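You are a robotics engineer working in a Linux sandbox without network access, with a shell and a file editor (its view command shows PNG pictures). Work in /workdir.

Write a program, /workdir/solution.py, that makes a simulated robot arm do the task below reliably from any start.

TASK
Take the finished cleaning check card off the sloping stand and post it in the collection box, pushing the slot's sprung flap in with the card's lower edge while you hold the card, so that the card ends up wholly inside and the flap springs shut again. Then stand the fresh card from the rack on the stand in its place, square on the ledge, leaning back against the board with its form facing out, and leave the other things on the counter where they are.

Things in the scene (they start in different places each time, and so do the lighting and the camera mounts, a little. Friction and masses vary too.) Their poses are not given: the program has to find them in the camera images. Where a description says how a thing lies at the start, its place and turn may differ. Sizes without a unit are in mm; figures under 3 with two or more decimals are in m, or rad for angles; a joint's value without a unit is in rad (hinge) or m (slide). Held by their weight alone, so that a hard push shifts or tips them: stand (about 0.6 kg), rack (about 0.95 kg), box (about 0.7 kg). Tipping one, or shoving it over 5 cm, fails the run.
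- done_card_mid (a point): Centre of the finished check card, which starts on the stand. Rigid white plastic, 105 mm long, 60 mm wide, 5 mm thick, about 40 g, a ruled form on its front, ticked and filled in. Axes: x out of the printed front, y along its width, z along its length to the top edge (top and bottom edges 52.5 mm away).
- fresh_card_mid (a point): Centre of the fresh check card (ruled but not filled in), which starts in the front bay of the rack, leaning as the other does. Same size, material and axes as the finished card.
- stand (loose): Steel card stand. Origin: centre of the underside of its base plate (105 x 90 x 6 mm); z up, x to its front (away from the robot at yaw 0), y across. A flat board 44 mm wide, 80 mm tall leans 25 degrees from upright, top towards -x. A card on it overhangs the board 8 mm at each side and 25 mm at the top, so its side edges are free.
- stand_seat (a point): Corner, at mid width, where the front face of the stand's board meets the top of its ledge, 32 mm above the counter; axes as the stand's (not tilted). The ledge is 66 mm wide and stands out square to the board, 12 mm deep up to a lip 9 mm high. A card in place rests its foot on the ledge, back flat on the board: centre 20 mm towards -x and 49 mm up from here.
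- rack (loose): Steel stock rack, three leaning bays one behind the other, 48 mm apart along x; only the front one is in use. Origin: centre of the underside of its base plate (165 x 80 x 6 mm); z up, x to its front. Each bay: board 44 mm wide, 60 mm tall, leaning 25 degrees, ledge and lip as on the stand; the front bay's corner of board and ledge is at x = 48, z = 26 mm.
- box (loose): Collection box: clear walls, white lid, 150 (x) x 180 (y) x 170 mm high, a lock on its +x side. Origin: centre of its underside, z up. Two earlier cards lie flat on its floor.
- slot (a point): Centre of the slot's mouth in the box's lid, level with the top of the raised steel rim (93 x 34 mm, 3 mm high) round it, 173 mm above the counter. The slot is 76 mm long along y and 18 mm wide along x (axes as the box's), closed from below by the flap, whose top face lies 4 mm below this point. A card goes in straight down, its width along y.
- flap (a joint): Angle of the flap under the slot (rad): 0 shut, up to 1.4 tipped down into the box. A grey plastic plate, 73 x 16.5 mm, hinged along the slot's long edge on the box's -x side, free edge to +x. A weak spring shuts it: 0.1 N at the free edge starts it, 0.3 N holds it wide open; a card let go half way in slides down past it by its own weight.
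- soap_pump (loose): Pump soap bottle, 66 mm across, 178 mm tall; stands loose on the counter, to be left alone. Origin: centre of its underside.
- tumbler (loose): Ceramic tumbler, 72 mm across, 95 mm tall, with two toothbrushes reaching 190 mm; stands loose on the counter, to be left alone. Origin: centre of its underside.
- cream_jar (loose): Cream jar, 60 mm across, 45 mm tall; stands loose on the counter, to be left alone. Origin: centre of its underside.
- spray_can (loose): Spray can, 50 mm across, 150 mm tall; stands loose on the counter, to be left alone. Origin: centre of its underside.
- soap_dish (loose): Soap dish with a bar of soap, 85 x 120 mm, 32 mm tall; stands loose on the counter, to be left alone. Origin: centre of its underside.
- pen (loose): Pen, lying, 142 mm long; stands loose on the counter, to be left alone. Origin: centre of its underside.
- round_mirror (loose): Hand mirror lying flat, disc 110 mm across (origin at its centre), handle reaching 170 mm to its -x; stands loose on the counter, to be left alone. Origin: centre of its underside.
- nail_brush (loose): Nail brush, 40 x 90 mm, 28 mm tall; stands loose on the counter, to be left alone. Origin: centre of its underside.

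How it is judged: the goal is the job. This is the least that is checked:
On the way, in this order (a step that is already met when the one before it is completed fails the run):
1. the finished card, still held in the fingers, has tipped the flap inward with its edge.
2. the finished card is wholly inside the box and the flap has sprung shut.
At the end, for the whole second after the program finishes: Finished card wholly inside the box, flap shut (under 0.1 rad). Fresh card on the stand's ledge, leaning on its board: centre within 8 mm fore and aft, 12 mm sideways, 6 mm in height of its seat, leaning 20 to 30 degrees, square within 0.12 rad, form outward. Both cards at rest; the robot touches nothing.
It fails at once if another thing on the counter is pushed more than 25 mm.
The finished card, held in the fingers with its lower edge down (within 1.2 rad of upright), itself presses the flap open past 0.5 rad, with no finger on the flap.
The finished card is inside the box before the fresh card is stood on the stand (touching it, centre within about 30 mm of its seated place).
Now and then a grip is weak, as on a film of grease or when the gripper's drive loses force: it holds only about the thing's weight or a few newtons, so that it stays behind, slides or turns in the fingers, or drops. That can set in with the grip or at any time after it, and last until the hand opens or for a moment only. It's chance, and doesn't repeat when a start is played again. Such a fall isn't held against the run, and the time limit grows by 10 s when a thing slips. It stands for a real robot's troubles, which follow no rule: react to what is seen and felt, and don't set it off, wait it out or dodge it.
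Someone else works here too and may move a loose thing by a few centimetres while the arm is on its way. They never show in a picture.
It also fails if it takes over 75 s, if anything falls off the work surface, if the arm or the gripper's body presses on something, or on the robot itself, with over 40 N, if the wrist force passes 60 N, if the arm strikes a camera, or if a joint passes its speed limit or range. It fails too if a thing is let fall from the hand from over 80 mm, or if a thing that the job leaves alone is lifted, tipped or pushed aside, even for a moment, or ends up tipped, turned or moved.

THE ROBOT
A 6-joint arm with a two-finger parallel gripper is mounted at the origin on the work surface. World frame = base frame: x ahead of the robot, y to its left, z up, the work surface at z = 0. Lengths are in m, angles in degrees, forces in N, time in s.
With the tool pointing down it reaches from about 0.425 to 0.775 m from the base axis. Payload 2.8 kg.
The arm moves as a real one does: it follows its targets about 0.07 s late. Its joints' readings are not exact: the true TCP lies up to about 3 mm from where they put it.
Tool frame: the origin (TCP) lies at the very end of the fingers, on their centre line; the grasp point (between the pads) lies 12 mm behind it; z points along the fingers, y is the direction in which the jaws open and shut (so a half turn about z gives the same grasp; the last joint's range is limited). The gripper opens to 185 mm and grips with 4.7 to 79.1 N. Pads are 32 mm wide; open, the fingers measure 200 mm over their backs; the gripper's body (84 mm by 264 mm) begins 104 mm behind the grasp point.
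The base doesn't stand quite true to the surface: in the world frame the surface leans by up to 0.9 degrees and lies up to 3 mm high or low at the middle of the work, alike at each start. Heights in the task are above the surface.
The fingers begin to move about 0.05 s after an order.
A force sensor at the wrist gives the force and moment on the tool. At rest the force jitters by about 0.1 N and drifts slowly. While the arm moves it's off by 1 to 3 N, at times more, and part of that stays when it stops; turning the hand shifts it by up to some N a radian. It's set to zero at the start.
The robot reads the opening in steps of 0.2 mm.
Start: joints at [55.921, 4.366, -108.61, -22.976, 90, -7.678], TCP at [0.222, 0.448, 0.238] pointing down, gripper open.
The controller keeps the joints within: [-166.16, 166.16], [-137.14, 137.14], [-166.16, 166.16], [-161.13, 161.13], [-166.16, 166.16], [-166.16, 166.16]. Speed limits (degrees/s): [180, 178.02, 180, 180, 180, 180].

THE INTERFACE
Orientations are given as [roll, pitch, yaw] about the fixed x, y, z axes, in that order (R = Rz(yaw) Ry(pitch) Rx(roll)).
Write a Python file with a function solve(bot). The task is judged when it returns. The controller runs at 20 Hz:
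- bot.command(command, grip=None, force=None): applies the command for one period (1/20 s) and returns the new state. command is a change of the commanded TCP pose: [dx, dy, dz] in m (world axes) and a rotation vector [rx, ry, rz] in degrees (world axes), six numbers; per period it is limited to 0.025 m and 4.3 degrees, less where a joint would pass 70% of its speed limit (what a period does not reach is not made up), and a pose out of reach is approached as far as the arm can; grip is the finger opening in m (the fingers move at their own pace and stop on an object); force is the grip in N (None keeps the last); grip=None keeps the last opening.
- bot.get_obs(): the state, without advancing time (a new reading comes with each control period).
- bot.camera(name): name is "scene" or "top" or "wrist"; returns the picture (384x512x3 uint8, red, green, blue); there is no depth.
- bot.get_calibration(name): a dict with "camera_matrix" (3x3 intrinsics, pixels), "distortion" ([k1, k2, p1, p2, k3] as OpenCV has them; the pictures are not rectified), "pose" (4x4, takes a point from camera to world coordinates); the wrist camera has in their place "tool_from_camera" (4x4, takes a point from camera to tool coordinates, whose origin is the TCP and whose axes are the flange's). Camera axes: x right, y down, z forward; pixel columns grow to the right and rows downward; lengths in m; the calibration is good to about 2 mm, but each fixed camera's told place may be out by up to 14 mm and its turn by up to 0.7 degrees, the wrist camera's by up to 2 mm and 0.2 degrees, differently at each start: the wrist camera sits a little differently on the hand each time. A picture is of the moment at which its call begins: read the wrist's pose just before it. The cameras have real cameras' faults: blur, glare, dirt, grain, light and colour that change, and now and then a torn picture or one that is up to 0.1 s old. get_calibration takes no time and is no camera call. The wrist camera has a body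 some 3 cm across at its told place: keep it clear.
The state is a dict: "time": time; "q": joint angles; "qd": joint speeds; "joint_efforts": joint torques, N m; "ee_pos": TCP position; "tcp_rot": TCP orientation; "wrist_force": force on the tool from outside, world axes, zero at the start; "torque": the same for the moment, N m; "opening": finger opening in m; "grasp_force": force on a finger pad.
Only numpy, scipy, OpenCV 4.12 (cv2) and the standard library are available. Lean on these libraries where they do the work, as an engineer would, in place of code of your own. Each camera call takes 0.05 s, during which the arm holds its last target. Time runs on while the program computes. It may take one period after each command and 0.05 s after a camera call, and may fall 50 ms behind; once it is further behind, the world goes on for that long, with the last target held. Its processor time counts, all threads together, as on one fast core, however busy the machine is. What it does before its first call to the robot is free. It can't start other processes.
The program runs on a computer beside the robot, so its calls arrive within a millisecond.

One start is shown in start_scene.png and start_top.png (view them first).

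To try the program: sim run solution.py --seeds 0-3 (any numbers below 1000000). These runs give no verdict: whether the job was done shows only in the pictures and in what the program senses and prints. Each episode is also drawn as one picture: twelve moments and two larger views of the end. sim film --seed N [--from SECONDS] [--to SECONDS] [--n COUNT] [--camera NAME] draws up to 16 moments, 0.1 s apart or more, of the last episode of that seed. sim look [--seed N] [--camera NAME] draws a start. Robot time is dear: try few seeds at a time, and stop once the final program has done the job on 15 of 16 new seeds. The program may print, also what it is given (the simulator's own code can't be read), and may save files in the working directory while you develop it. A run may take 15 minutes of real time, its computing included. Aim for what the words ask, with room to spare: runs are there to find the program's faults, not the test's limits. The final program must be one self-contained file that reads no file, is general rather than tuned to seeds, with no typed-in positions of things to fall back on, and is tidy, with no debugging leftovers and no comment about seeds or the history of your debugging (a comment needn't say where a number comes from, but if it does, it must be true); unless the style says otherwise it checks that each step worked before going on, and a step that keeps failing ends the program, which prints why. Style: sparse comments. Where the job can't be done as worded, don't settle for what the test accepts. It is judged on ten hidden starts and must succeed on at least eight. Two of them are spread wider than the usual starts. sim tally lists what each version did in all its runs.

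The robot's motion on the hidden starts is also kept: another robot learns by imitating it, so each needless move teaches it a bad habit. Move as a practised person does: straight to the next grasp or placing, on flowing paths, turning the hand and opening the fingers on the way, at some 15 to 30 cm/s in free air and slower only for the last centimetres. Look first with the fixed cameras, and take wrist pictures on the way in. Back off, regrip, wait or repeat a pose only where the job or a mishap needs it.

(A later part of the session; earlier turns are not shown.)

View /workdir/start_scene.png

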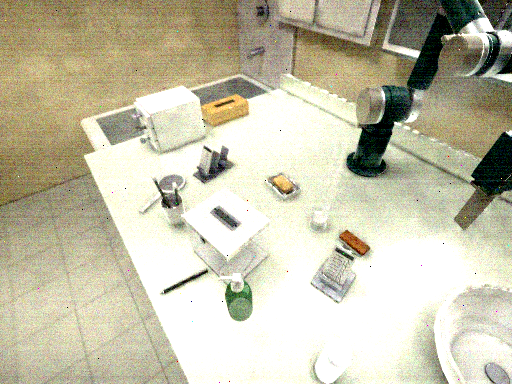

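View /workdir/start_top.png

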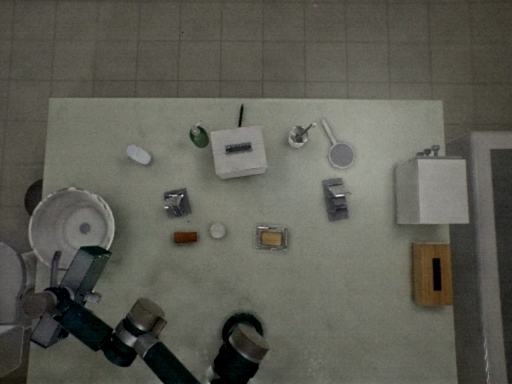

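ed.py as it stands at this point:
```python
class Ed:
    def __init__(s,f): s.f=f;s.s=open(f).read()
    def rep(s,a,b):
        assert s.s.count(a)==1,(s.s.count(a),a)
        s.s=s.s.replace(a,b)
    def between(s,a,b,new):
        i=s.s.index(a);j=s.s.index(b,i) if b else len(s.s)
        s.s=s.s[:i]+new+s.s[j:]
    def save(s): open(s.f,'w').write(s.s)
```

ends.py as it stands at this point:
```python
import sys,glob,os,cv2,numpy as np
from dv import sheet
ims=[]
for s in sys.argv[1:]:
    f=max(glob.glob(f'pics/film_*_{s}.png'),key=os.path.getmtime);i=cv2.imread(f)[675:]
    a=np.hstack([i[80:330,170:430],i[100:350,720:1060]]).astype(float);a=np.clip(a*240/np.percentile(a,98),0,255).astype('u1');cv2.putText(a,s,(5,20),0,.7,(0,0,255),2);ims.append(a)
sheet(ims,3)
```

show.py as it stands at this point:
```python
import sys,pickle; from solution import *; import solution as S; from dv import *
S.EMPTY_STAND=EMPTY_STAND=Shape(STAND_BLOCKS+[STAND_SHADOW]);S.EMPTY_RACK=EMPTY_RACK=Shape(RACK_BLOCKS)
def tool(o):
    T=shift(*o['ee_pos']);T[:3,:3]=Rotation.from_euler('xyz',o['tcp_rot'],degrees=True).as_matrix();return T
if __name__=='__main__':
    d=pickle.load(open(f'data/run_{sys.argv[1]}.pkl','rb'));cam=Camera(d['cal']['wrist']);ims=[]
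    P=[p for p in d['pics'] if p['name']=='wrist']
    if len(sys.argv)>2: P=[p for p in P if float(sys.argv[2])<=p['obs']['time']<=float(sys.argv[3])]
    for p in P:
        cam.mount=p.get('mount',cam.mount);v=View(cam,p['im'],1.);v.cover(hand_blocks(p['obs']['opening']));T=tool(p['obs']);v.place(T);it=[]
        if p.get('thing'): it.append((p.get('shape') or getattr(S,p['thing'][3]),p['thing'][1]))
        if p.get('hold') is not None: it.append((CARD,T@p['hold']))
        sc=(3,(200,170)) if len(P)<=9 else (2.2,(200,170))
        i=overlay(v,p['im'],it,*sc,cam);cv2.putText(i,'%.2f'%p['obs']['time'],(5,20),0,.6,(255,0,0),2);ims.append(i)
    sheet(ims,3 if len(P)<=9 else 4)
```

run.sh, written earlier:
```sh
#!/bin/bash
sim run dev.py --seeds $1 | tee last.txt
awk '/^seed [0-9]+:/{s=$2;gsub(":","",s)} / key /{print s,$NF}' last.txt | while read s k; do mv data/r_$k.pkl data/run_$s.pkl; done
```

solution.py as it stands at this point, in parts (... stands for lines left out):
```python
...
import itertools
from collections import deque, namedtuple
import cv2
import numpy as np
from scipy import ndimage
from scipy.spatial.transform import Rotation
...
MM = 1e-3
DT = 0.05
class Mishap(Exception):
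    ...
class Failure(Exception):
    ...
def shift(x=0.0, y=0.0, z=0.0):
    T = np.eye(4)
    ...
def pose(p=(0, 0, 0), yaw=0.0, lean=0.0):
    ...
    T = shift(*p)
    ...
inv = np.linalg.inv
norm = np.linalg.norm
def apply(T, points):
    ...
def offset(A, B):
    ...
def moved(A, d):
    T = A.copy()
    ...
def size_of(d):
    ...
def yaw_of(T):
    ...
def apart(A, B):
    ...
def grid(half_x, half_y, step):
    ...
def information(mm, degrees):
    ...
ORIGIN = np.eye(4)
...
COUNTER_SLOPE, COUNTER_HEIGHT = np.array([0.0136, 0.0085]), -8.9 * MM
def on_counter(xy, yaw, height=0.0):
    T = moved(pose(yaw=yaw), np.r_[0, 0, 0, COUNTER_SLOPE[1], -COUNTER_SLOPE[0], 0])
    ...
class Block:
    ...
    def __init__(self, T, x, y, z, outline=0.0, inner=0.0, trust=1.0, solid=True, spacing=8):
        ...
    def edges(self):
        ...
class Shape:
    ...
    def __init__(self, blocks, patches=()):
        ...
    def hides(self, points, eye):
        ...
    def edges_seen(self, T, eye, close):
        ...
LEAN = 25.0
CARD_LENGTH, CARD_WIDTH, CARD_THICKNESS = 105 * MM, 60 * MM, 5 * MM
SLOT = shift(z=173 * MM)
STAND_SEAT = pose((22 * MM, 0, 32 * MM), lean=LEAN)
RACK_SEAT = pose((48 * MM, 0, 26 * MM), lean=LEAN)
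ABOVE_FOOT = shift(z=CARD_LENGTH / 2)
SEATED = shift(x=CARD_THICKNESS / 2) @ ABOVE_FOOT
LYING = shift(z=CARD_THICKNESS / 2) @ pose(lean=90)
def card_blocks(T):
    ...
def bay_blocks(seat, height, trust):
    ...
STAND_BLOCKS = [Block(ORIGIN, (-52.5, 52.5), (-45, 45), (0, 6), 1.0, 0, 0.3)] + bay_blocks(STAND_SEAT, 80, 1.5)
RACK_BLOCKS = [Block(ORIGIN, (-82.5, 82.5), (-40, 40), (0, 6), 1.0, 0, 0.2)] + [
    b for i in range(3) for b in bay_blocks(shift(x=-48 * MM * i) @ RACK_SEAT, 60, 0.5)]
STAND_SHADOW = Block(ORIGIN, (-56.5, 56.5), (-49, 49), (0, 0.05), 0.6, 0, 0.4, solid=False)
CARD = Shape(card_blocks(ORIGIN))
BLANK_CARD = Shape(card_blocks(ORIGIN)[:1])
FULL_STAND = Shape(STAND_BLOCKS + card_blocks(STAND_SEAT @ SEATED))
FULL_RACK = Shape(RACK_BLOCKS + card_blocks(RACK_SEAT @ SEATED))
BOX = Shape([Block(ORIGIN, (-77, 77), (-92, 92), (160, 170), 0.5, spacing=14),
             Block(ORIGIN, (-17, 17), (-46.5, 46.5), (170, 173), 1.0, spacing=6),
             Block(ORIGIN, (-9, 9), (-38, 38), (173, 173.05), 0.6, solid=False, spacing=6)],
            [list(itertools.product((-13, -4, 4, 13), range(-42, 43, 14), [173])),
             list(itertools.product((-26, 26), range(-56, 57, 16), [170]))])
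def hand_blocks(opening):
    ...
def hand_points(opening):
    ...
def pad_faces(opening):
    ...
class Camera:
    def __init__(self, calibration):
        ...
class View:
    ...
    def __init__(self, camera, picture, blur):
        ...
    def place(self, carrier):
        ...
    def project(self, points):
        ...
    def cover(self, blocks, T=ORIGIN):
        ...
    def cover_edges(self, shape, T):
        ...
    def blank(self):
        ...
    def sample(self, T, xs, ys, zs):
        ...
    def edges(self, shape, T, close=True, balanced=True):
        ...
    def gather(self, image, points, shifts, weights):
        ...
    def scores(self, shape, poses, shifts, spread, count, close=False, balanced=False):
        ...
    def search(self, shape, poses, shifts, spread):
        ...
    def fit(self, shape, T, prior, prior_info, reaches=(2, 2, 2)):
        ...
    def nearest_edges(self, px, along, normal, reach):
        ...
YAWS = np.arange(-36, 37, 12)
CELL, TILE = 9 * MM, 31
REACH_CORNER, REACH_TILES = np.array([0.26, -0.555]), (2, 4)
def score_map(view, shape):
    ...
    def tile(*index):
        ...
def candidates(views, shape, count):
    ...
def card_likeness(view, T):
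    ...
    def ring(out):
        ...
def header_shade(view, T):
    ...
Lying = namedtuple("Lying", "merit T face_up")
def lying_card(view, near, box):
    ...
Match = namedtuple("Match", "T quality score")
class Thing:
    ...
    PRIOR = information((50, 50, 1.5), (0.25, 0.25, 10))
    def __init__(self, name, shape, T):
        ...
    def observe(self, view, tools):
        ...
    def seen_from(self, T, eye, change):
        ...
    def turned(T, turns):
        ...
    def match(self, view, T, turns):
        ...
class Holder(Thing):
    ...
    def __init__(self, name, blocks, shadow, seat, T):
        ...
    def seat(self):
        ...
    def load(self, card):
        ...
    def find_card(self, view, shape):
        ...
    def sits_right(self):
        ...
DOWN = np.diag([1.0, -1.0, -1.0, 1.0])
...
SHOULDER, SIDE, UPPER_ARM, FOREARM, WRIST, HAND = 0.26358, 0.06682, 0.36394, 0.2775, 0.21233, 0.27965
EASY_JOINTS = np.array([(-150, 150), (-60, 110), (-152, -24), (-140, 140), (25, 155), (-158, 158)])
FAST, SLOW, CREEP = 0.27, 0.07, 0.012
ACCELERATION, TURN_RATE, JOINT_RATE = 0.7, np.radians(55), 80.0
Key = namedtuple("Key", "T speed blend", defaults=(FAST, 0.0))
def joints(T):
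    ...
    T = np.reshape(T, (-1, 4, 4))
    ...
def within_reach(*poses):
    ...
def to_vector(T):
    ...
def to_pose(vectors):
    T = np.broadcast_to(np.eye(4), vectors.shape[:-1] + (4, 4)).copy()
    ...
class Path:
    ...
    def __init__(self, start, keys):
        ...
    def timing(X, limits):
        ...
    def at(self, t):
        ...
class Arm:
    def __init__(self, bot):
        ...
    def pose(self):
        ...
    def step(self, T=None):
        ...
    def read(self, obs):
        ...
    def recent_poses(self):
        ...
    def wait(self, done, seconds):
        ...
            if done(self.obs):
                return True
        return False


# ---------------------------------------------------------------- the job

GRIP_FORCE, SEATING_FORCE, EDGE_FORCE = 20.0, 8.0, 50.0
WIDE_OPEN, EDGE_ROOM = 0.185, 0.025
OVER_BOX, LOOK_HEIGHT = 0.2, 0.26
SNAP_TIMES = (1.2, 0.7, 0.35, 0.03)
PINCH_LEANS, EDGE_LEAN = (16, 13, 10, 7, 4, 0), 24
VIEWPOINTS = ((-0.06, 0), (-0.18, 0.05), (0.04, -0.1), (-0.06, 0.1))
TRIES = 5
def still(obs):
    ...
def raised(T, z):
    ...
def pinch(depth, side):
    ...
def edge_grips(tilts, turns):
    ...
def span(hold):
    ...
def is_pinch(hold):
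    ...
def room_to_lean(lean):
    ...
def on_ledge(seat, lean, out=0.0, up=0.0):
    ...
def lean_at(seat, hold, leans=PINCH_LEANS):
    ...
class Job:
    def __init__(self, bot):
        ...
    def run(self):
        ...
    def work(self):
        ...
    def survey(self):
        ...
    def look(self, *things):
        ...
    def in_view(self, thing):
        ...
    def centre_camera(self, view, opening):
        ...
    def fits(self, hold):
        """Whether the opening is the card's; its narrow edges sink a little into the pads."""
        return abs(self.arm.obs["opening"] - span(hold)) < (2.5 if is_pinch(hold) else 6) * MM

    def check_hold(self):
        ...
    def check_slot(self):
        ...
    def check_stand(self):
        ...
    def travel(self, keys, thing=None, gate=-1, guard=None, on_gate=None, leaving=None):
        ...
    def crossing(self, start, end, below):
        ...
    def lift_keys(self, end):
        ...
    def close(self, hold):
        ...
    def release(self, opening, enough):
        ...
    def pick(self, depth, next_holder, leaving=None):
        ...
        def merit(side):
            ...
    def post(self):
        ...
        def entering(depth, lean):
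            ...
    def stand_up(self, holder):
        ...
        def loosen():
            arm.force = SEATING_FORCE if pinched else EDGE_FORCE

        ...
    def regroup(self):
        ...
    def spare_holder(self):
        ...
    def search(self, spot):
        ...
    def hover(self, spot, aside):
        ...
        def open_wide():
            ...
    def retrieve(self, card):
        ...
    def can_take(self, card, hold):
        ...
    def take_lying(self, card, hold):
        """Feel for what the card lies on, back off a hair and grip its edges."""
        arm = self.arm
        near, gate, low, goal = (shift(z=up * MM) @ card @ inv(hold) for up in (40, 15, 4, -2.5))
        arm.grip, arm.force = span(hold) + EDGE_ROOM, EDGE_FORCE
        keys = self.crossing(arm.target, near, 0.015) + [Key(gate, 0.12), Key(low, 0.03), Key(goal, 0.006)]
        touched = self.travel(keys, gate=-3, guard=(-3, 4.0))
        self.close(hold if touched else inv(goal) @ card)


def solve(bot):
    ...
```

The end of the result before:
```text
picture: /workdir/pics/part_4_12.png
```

```bash
cd /workdir && cat > e10.py <<'E'
from ed import Ed
e=Ed('solution.py')
e.rep("GRIP_FORCE, SEATING_FORCE, EDGE_FORCE = 20.0, 8.0, 50.0","GRIP_FORCE, SEATING_FORCE = 20.0, 8.0")
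e.rep("SEATING_FORCE if pinched else EDGE_FORCE","SEATING_FORCE if pinched else GRIP_FORCE")
e.rep("+ EDGE_ROOM, EDGE_FORCE","+ EDGE_ROOM, GRIP_FORCE")
e.rep('''        """Whether the opening is the card's; its narrow edges sink a little into the pads."""
''','')
e.rep("< (2.5 if is_pinch(hold) else 6) * MM","< 3 * MM")
e.rep("for up in (40, 15, 4, -2.5))","for up in (40, 15, 3, -7))")
e.rep("Key(goal, 0.006)]","Key(goal, 0.007)]")
e.save()
E
python3 e10.py; ./run.sh 12,17,18
```

```text
seed 12: ran (48.73 s, 2.08 s of it while the program computed)
  peaks (forces smoothed over 0.04 s; joint_speed as a share of its limit): {'wrist_N': 15.38, 'joint_speed': 0.52}
  printed:
     4.80 pick  [ 546.9 -222.   118. ] open 4.9 F 20.0 q3 -124
     8.45 post  [523.3 -10.4 174.4] open 16.5 F 0.0 q3 -114
    11.40 pick  [519.8 311.7 111.2] open 4.9 F 20.0 q3 -119
    INJECT fresh 2.75 after 11.40
    14.55 stand_up MISHAP the card slipped out of the fingers
    Mishap: the card slipped out of the fingers
    15.80 hover  [ 531.  -279.   265.2] open 48.6 F 0.0 q3 -86
    16.65 lying 0.26 [ 535.5 -232.7   -1.6] [ -41.9  -89.  -148.8] True
    17.70 hover  [ 553.8 -408.   258.6] open 184.6 F 0.0 q3 -63
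    18.63 lying 0.73 [ 449.7 -449.    -3. ] [ -80.7  -87.7 -142. ] False
    23.13 take_lying  [ 449.8 -448.5   -5.6] open 59.7 F 20.2 q3 -100
    31.83 take_lying  [525.4   2.6 177.7] open 59.3 F 23.4 q3 -114
    37.33 stand_up  [566.8 315.1 125.3] open 85.1 F 0.0 q3 -48
    40.78 pick  [521.1 311.2 111.9] open 4.9 F 20.0 q3 -119
    47.33 stand_up  [ 534.9 -214.8  173.6] open 56.8 F 0.0 q3 -124
    slot 0.37550643 card (0.9586811661720276, 0.7675972450377904) shade None err [ 0.1 -0.2  0.  -0.2 -0.1 -0. ]
    q range [ -52.   -15.5 -136.7  -80.8   82.4 -120.5] [ 55.9  49.9 -44.9  19.9 129.   91.7]
    47.38 key 810b67ed
seed 17: ran (43.99 s, 1.19 s of it while the program computed)
  peaks (forces smoothed over 0.04 s; joint_speed as a share of its limit): {'wrist_N': 12.05, 'joint_speed': 0.55}
  printed:
     3.02 pick  [461.7 321.  122.3] open 4.9 F 20.0 q3 -128
     7.03 post  [568.1  -7.7 175.2] open 16.5 F 0.0 q3 -105
     9.88 pick  [ 544.4 -305.   106.9] open 4.9 F 20.0 q3 -115
    INJECT fresh 1.87 after 9.88
    12.18 stand_up MISHAP the card slipped out of the fingers
    Mishap: the card slipped out of the fingers
    13.07 hover  [498.8 -11.9 261.4] open 67.5 F 0.0 q3 -105
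    13.84 lying 0.95 [415.2  -3.   -1.2] [ -22.6  -88.5 -163.8] False
    18.39 take_lying  [416.1  -2.7  -2.7] open 59.7 F 20.0 q3 -149
    27.09 take_lying  [567.9   6.  178.4] open 59.3 F 22.6 q3 -100
    32.54 stand_up  [ 589.2 -304.   123.1] open 85.1 F 0.0 q3 -44
    36.04 pick  [ 549.1 -302.7  106.5] open 4.9 F 20.0 q3 -114
    42.59 stand_up  [448.1 318.1 174.9] open 56.8 F 0.0 q3 -127
    slot 0.40254202 card (0.9415575265884399, 0.880076904348501) shade None err [ 0.1  0.3 -0.   0.  -0.1 -0.1]
    q range [ -41.8   -7.2 -149.1 -100.1   77.4 -133.8] [ 55.9  52.8 -40.4  22.7 128.1 120.1]
    42.64 key caffb781
seed 18: ran (20.96 s, 0.41 s of it while the program computed)
  peaks (forces smoothed over 0.04 s; joint_speed as a share of its limit): {'wrist_N': 5.48, 'joint_speed': 0.57}
  printed:
     3.36 pick  [574.6 360.8 123.7] open 4.9 F 20.0 q3 -103
    INJECT done 0.35 after 3.36
     4.16 post MISHAP the card slipped out of the fingers
    Mishap: the card slipped out of the fingers
     5.16 hover  [582.8 297.2 262.2] open 39.3 F 0.0 q3 -73
     7.16 pick  [573.9 357.7 122.9] open 4.9 F 20.0 q3 -103
    11.16 post  [579.7  12.8 175.6] open 16.5 F 0.0 q3 -103
    13.91 pick  [ 561.4 -269.4  107.1] open 4.9 F 20.0 q3 -115
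    19.61 stand_up  [562.8 355.8 180.3] open 56.8 F 0.0 q3 -103
    slot 0.5312049 card (0.9364563226699829, 0.8670092833939419) shade None err [ 0.4 -0.2 -0.1  0.  -0.1  0. ]
    q range [ -38.3    4.  -115.   -70.4   82.5 -133.2] [ 55.9  38.7 -73.1  -9.9 102.1  -7.7]
    19.66 key c02f7ac4
seed 12 drawn, picture: /workdir/pics/film_57_12.png
seed 17 drawn, picture: /workdir/pics/film_57_17.png
seed 18 drawn, picture: /workdir/pics/film_57_18.png
3 run
```

```bash
cd /workdir && python3 ends.py 12 16 17 18 22 23 24
```

View /workdir/v.png

View /workdir/pics/film_57_17.png

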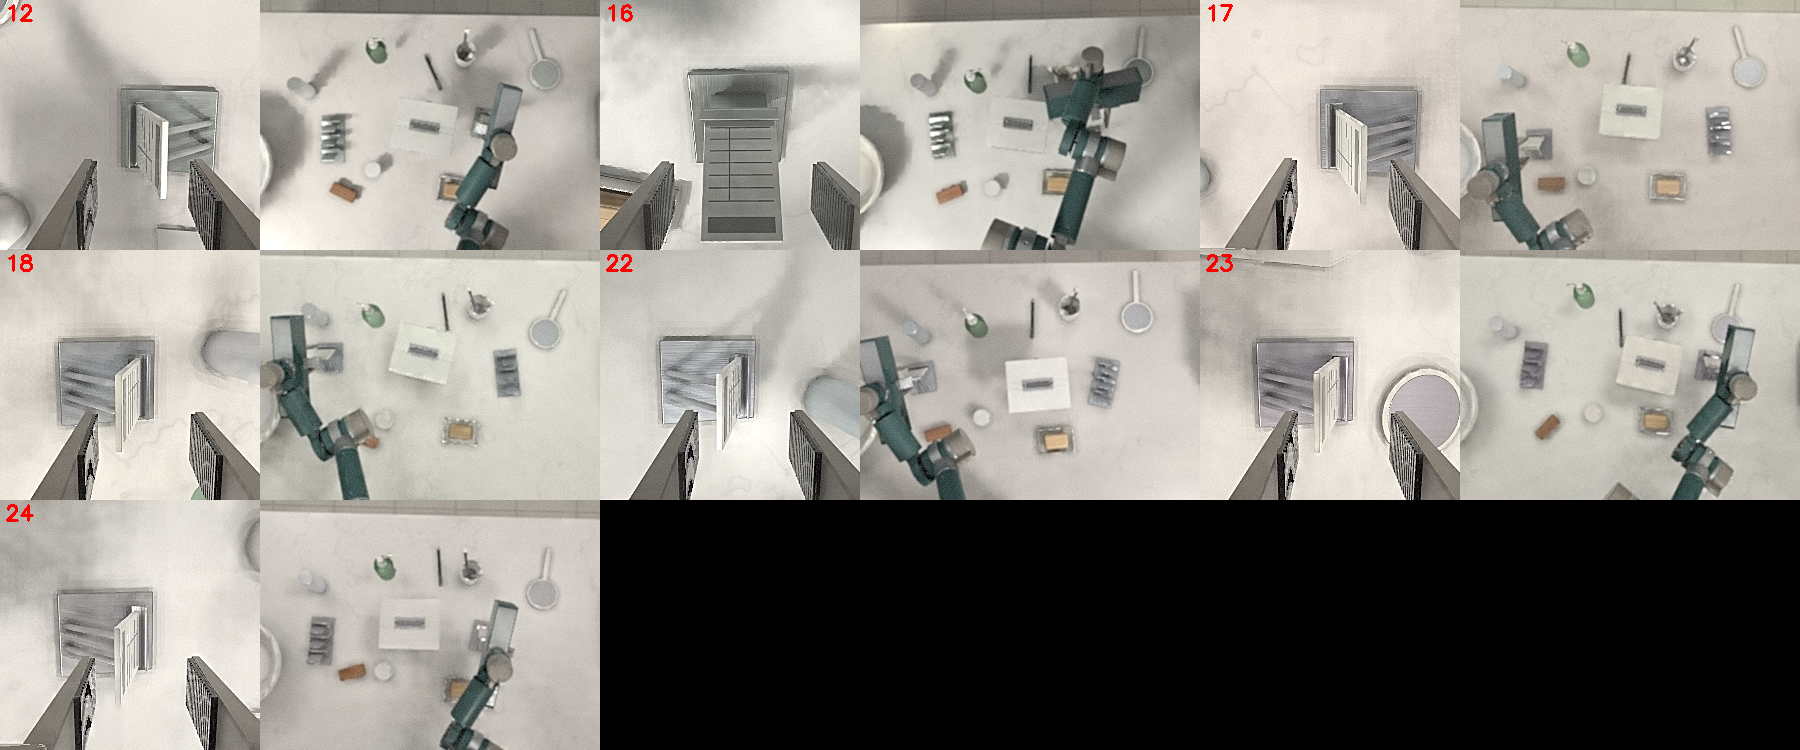

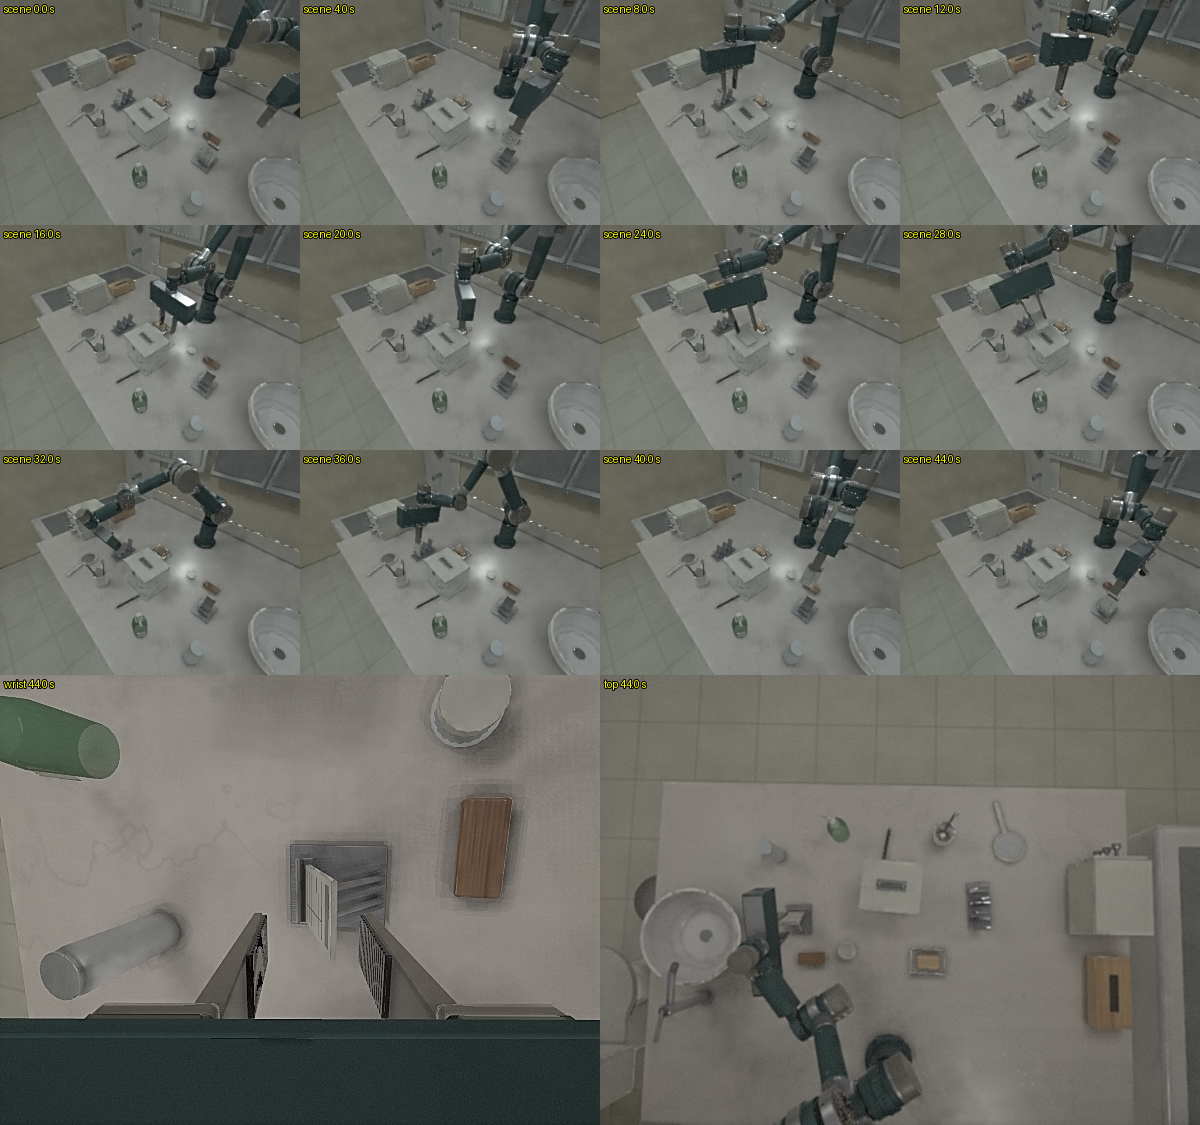

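```bash
cd /workdir && python3 - <<'E'
from show import *
ims=[]
for s in (12,17,18,22):
    d=pickle.load(open(f'data/run_{s}.pkl','rb'));cam=Camera(d['cal']['wrist']);p=d['pics'][-1];cam.mount=p['mount'];v=View(cam,p['im'],.5);v.place(tool(p['obs']))
    T=d['state']['stand']@STAND_SEAT@SEATED
    c=v.sample(T,[2.5],np.arange(-36,36,.4),np.arange(60,-60,-.4)[:180])[0].reshape(180,180,3).transpose(1,0,2)
    c2=v.sample(T,[2.5],np.arange(-36,36,.4),np.arange(60,-60,-.4)[180:])[0].reshape(180,120,3).transpose(1,0,2)
    a=np.vstack([c,c2]);a=np.clip(a*240/np.percentile(a,98),0,255).astype('u1')
    b=p['im'][120:270,190:320].astype(float);b=cv2.resize(np.clip(b*240/np.percentile(b,99),0,255).astype('u1'),(260,300),interpolation=cv2.INTER_CUBIC)
    ims.append(np.hstack([a,b])[:,:,::-1])
sheet(ims,4)
E
```

View /workdir/v.png

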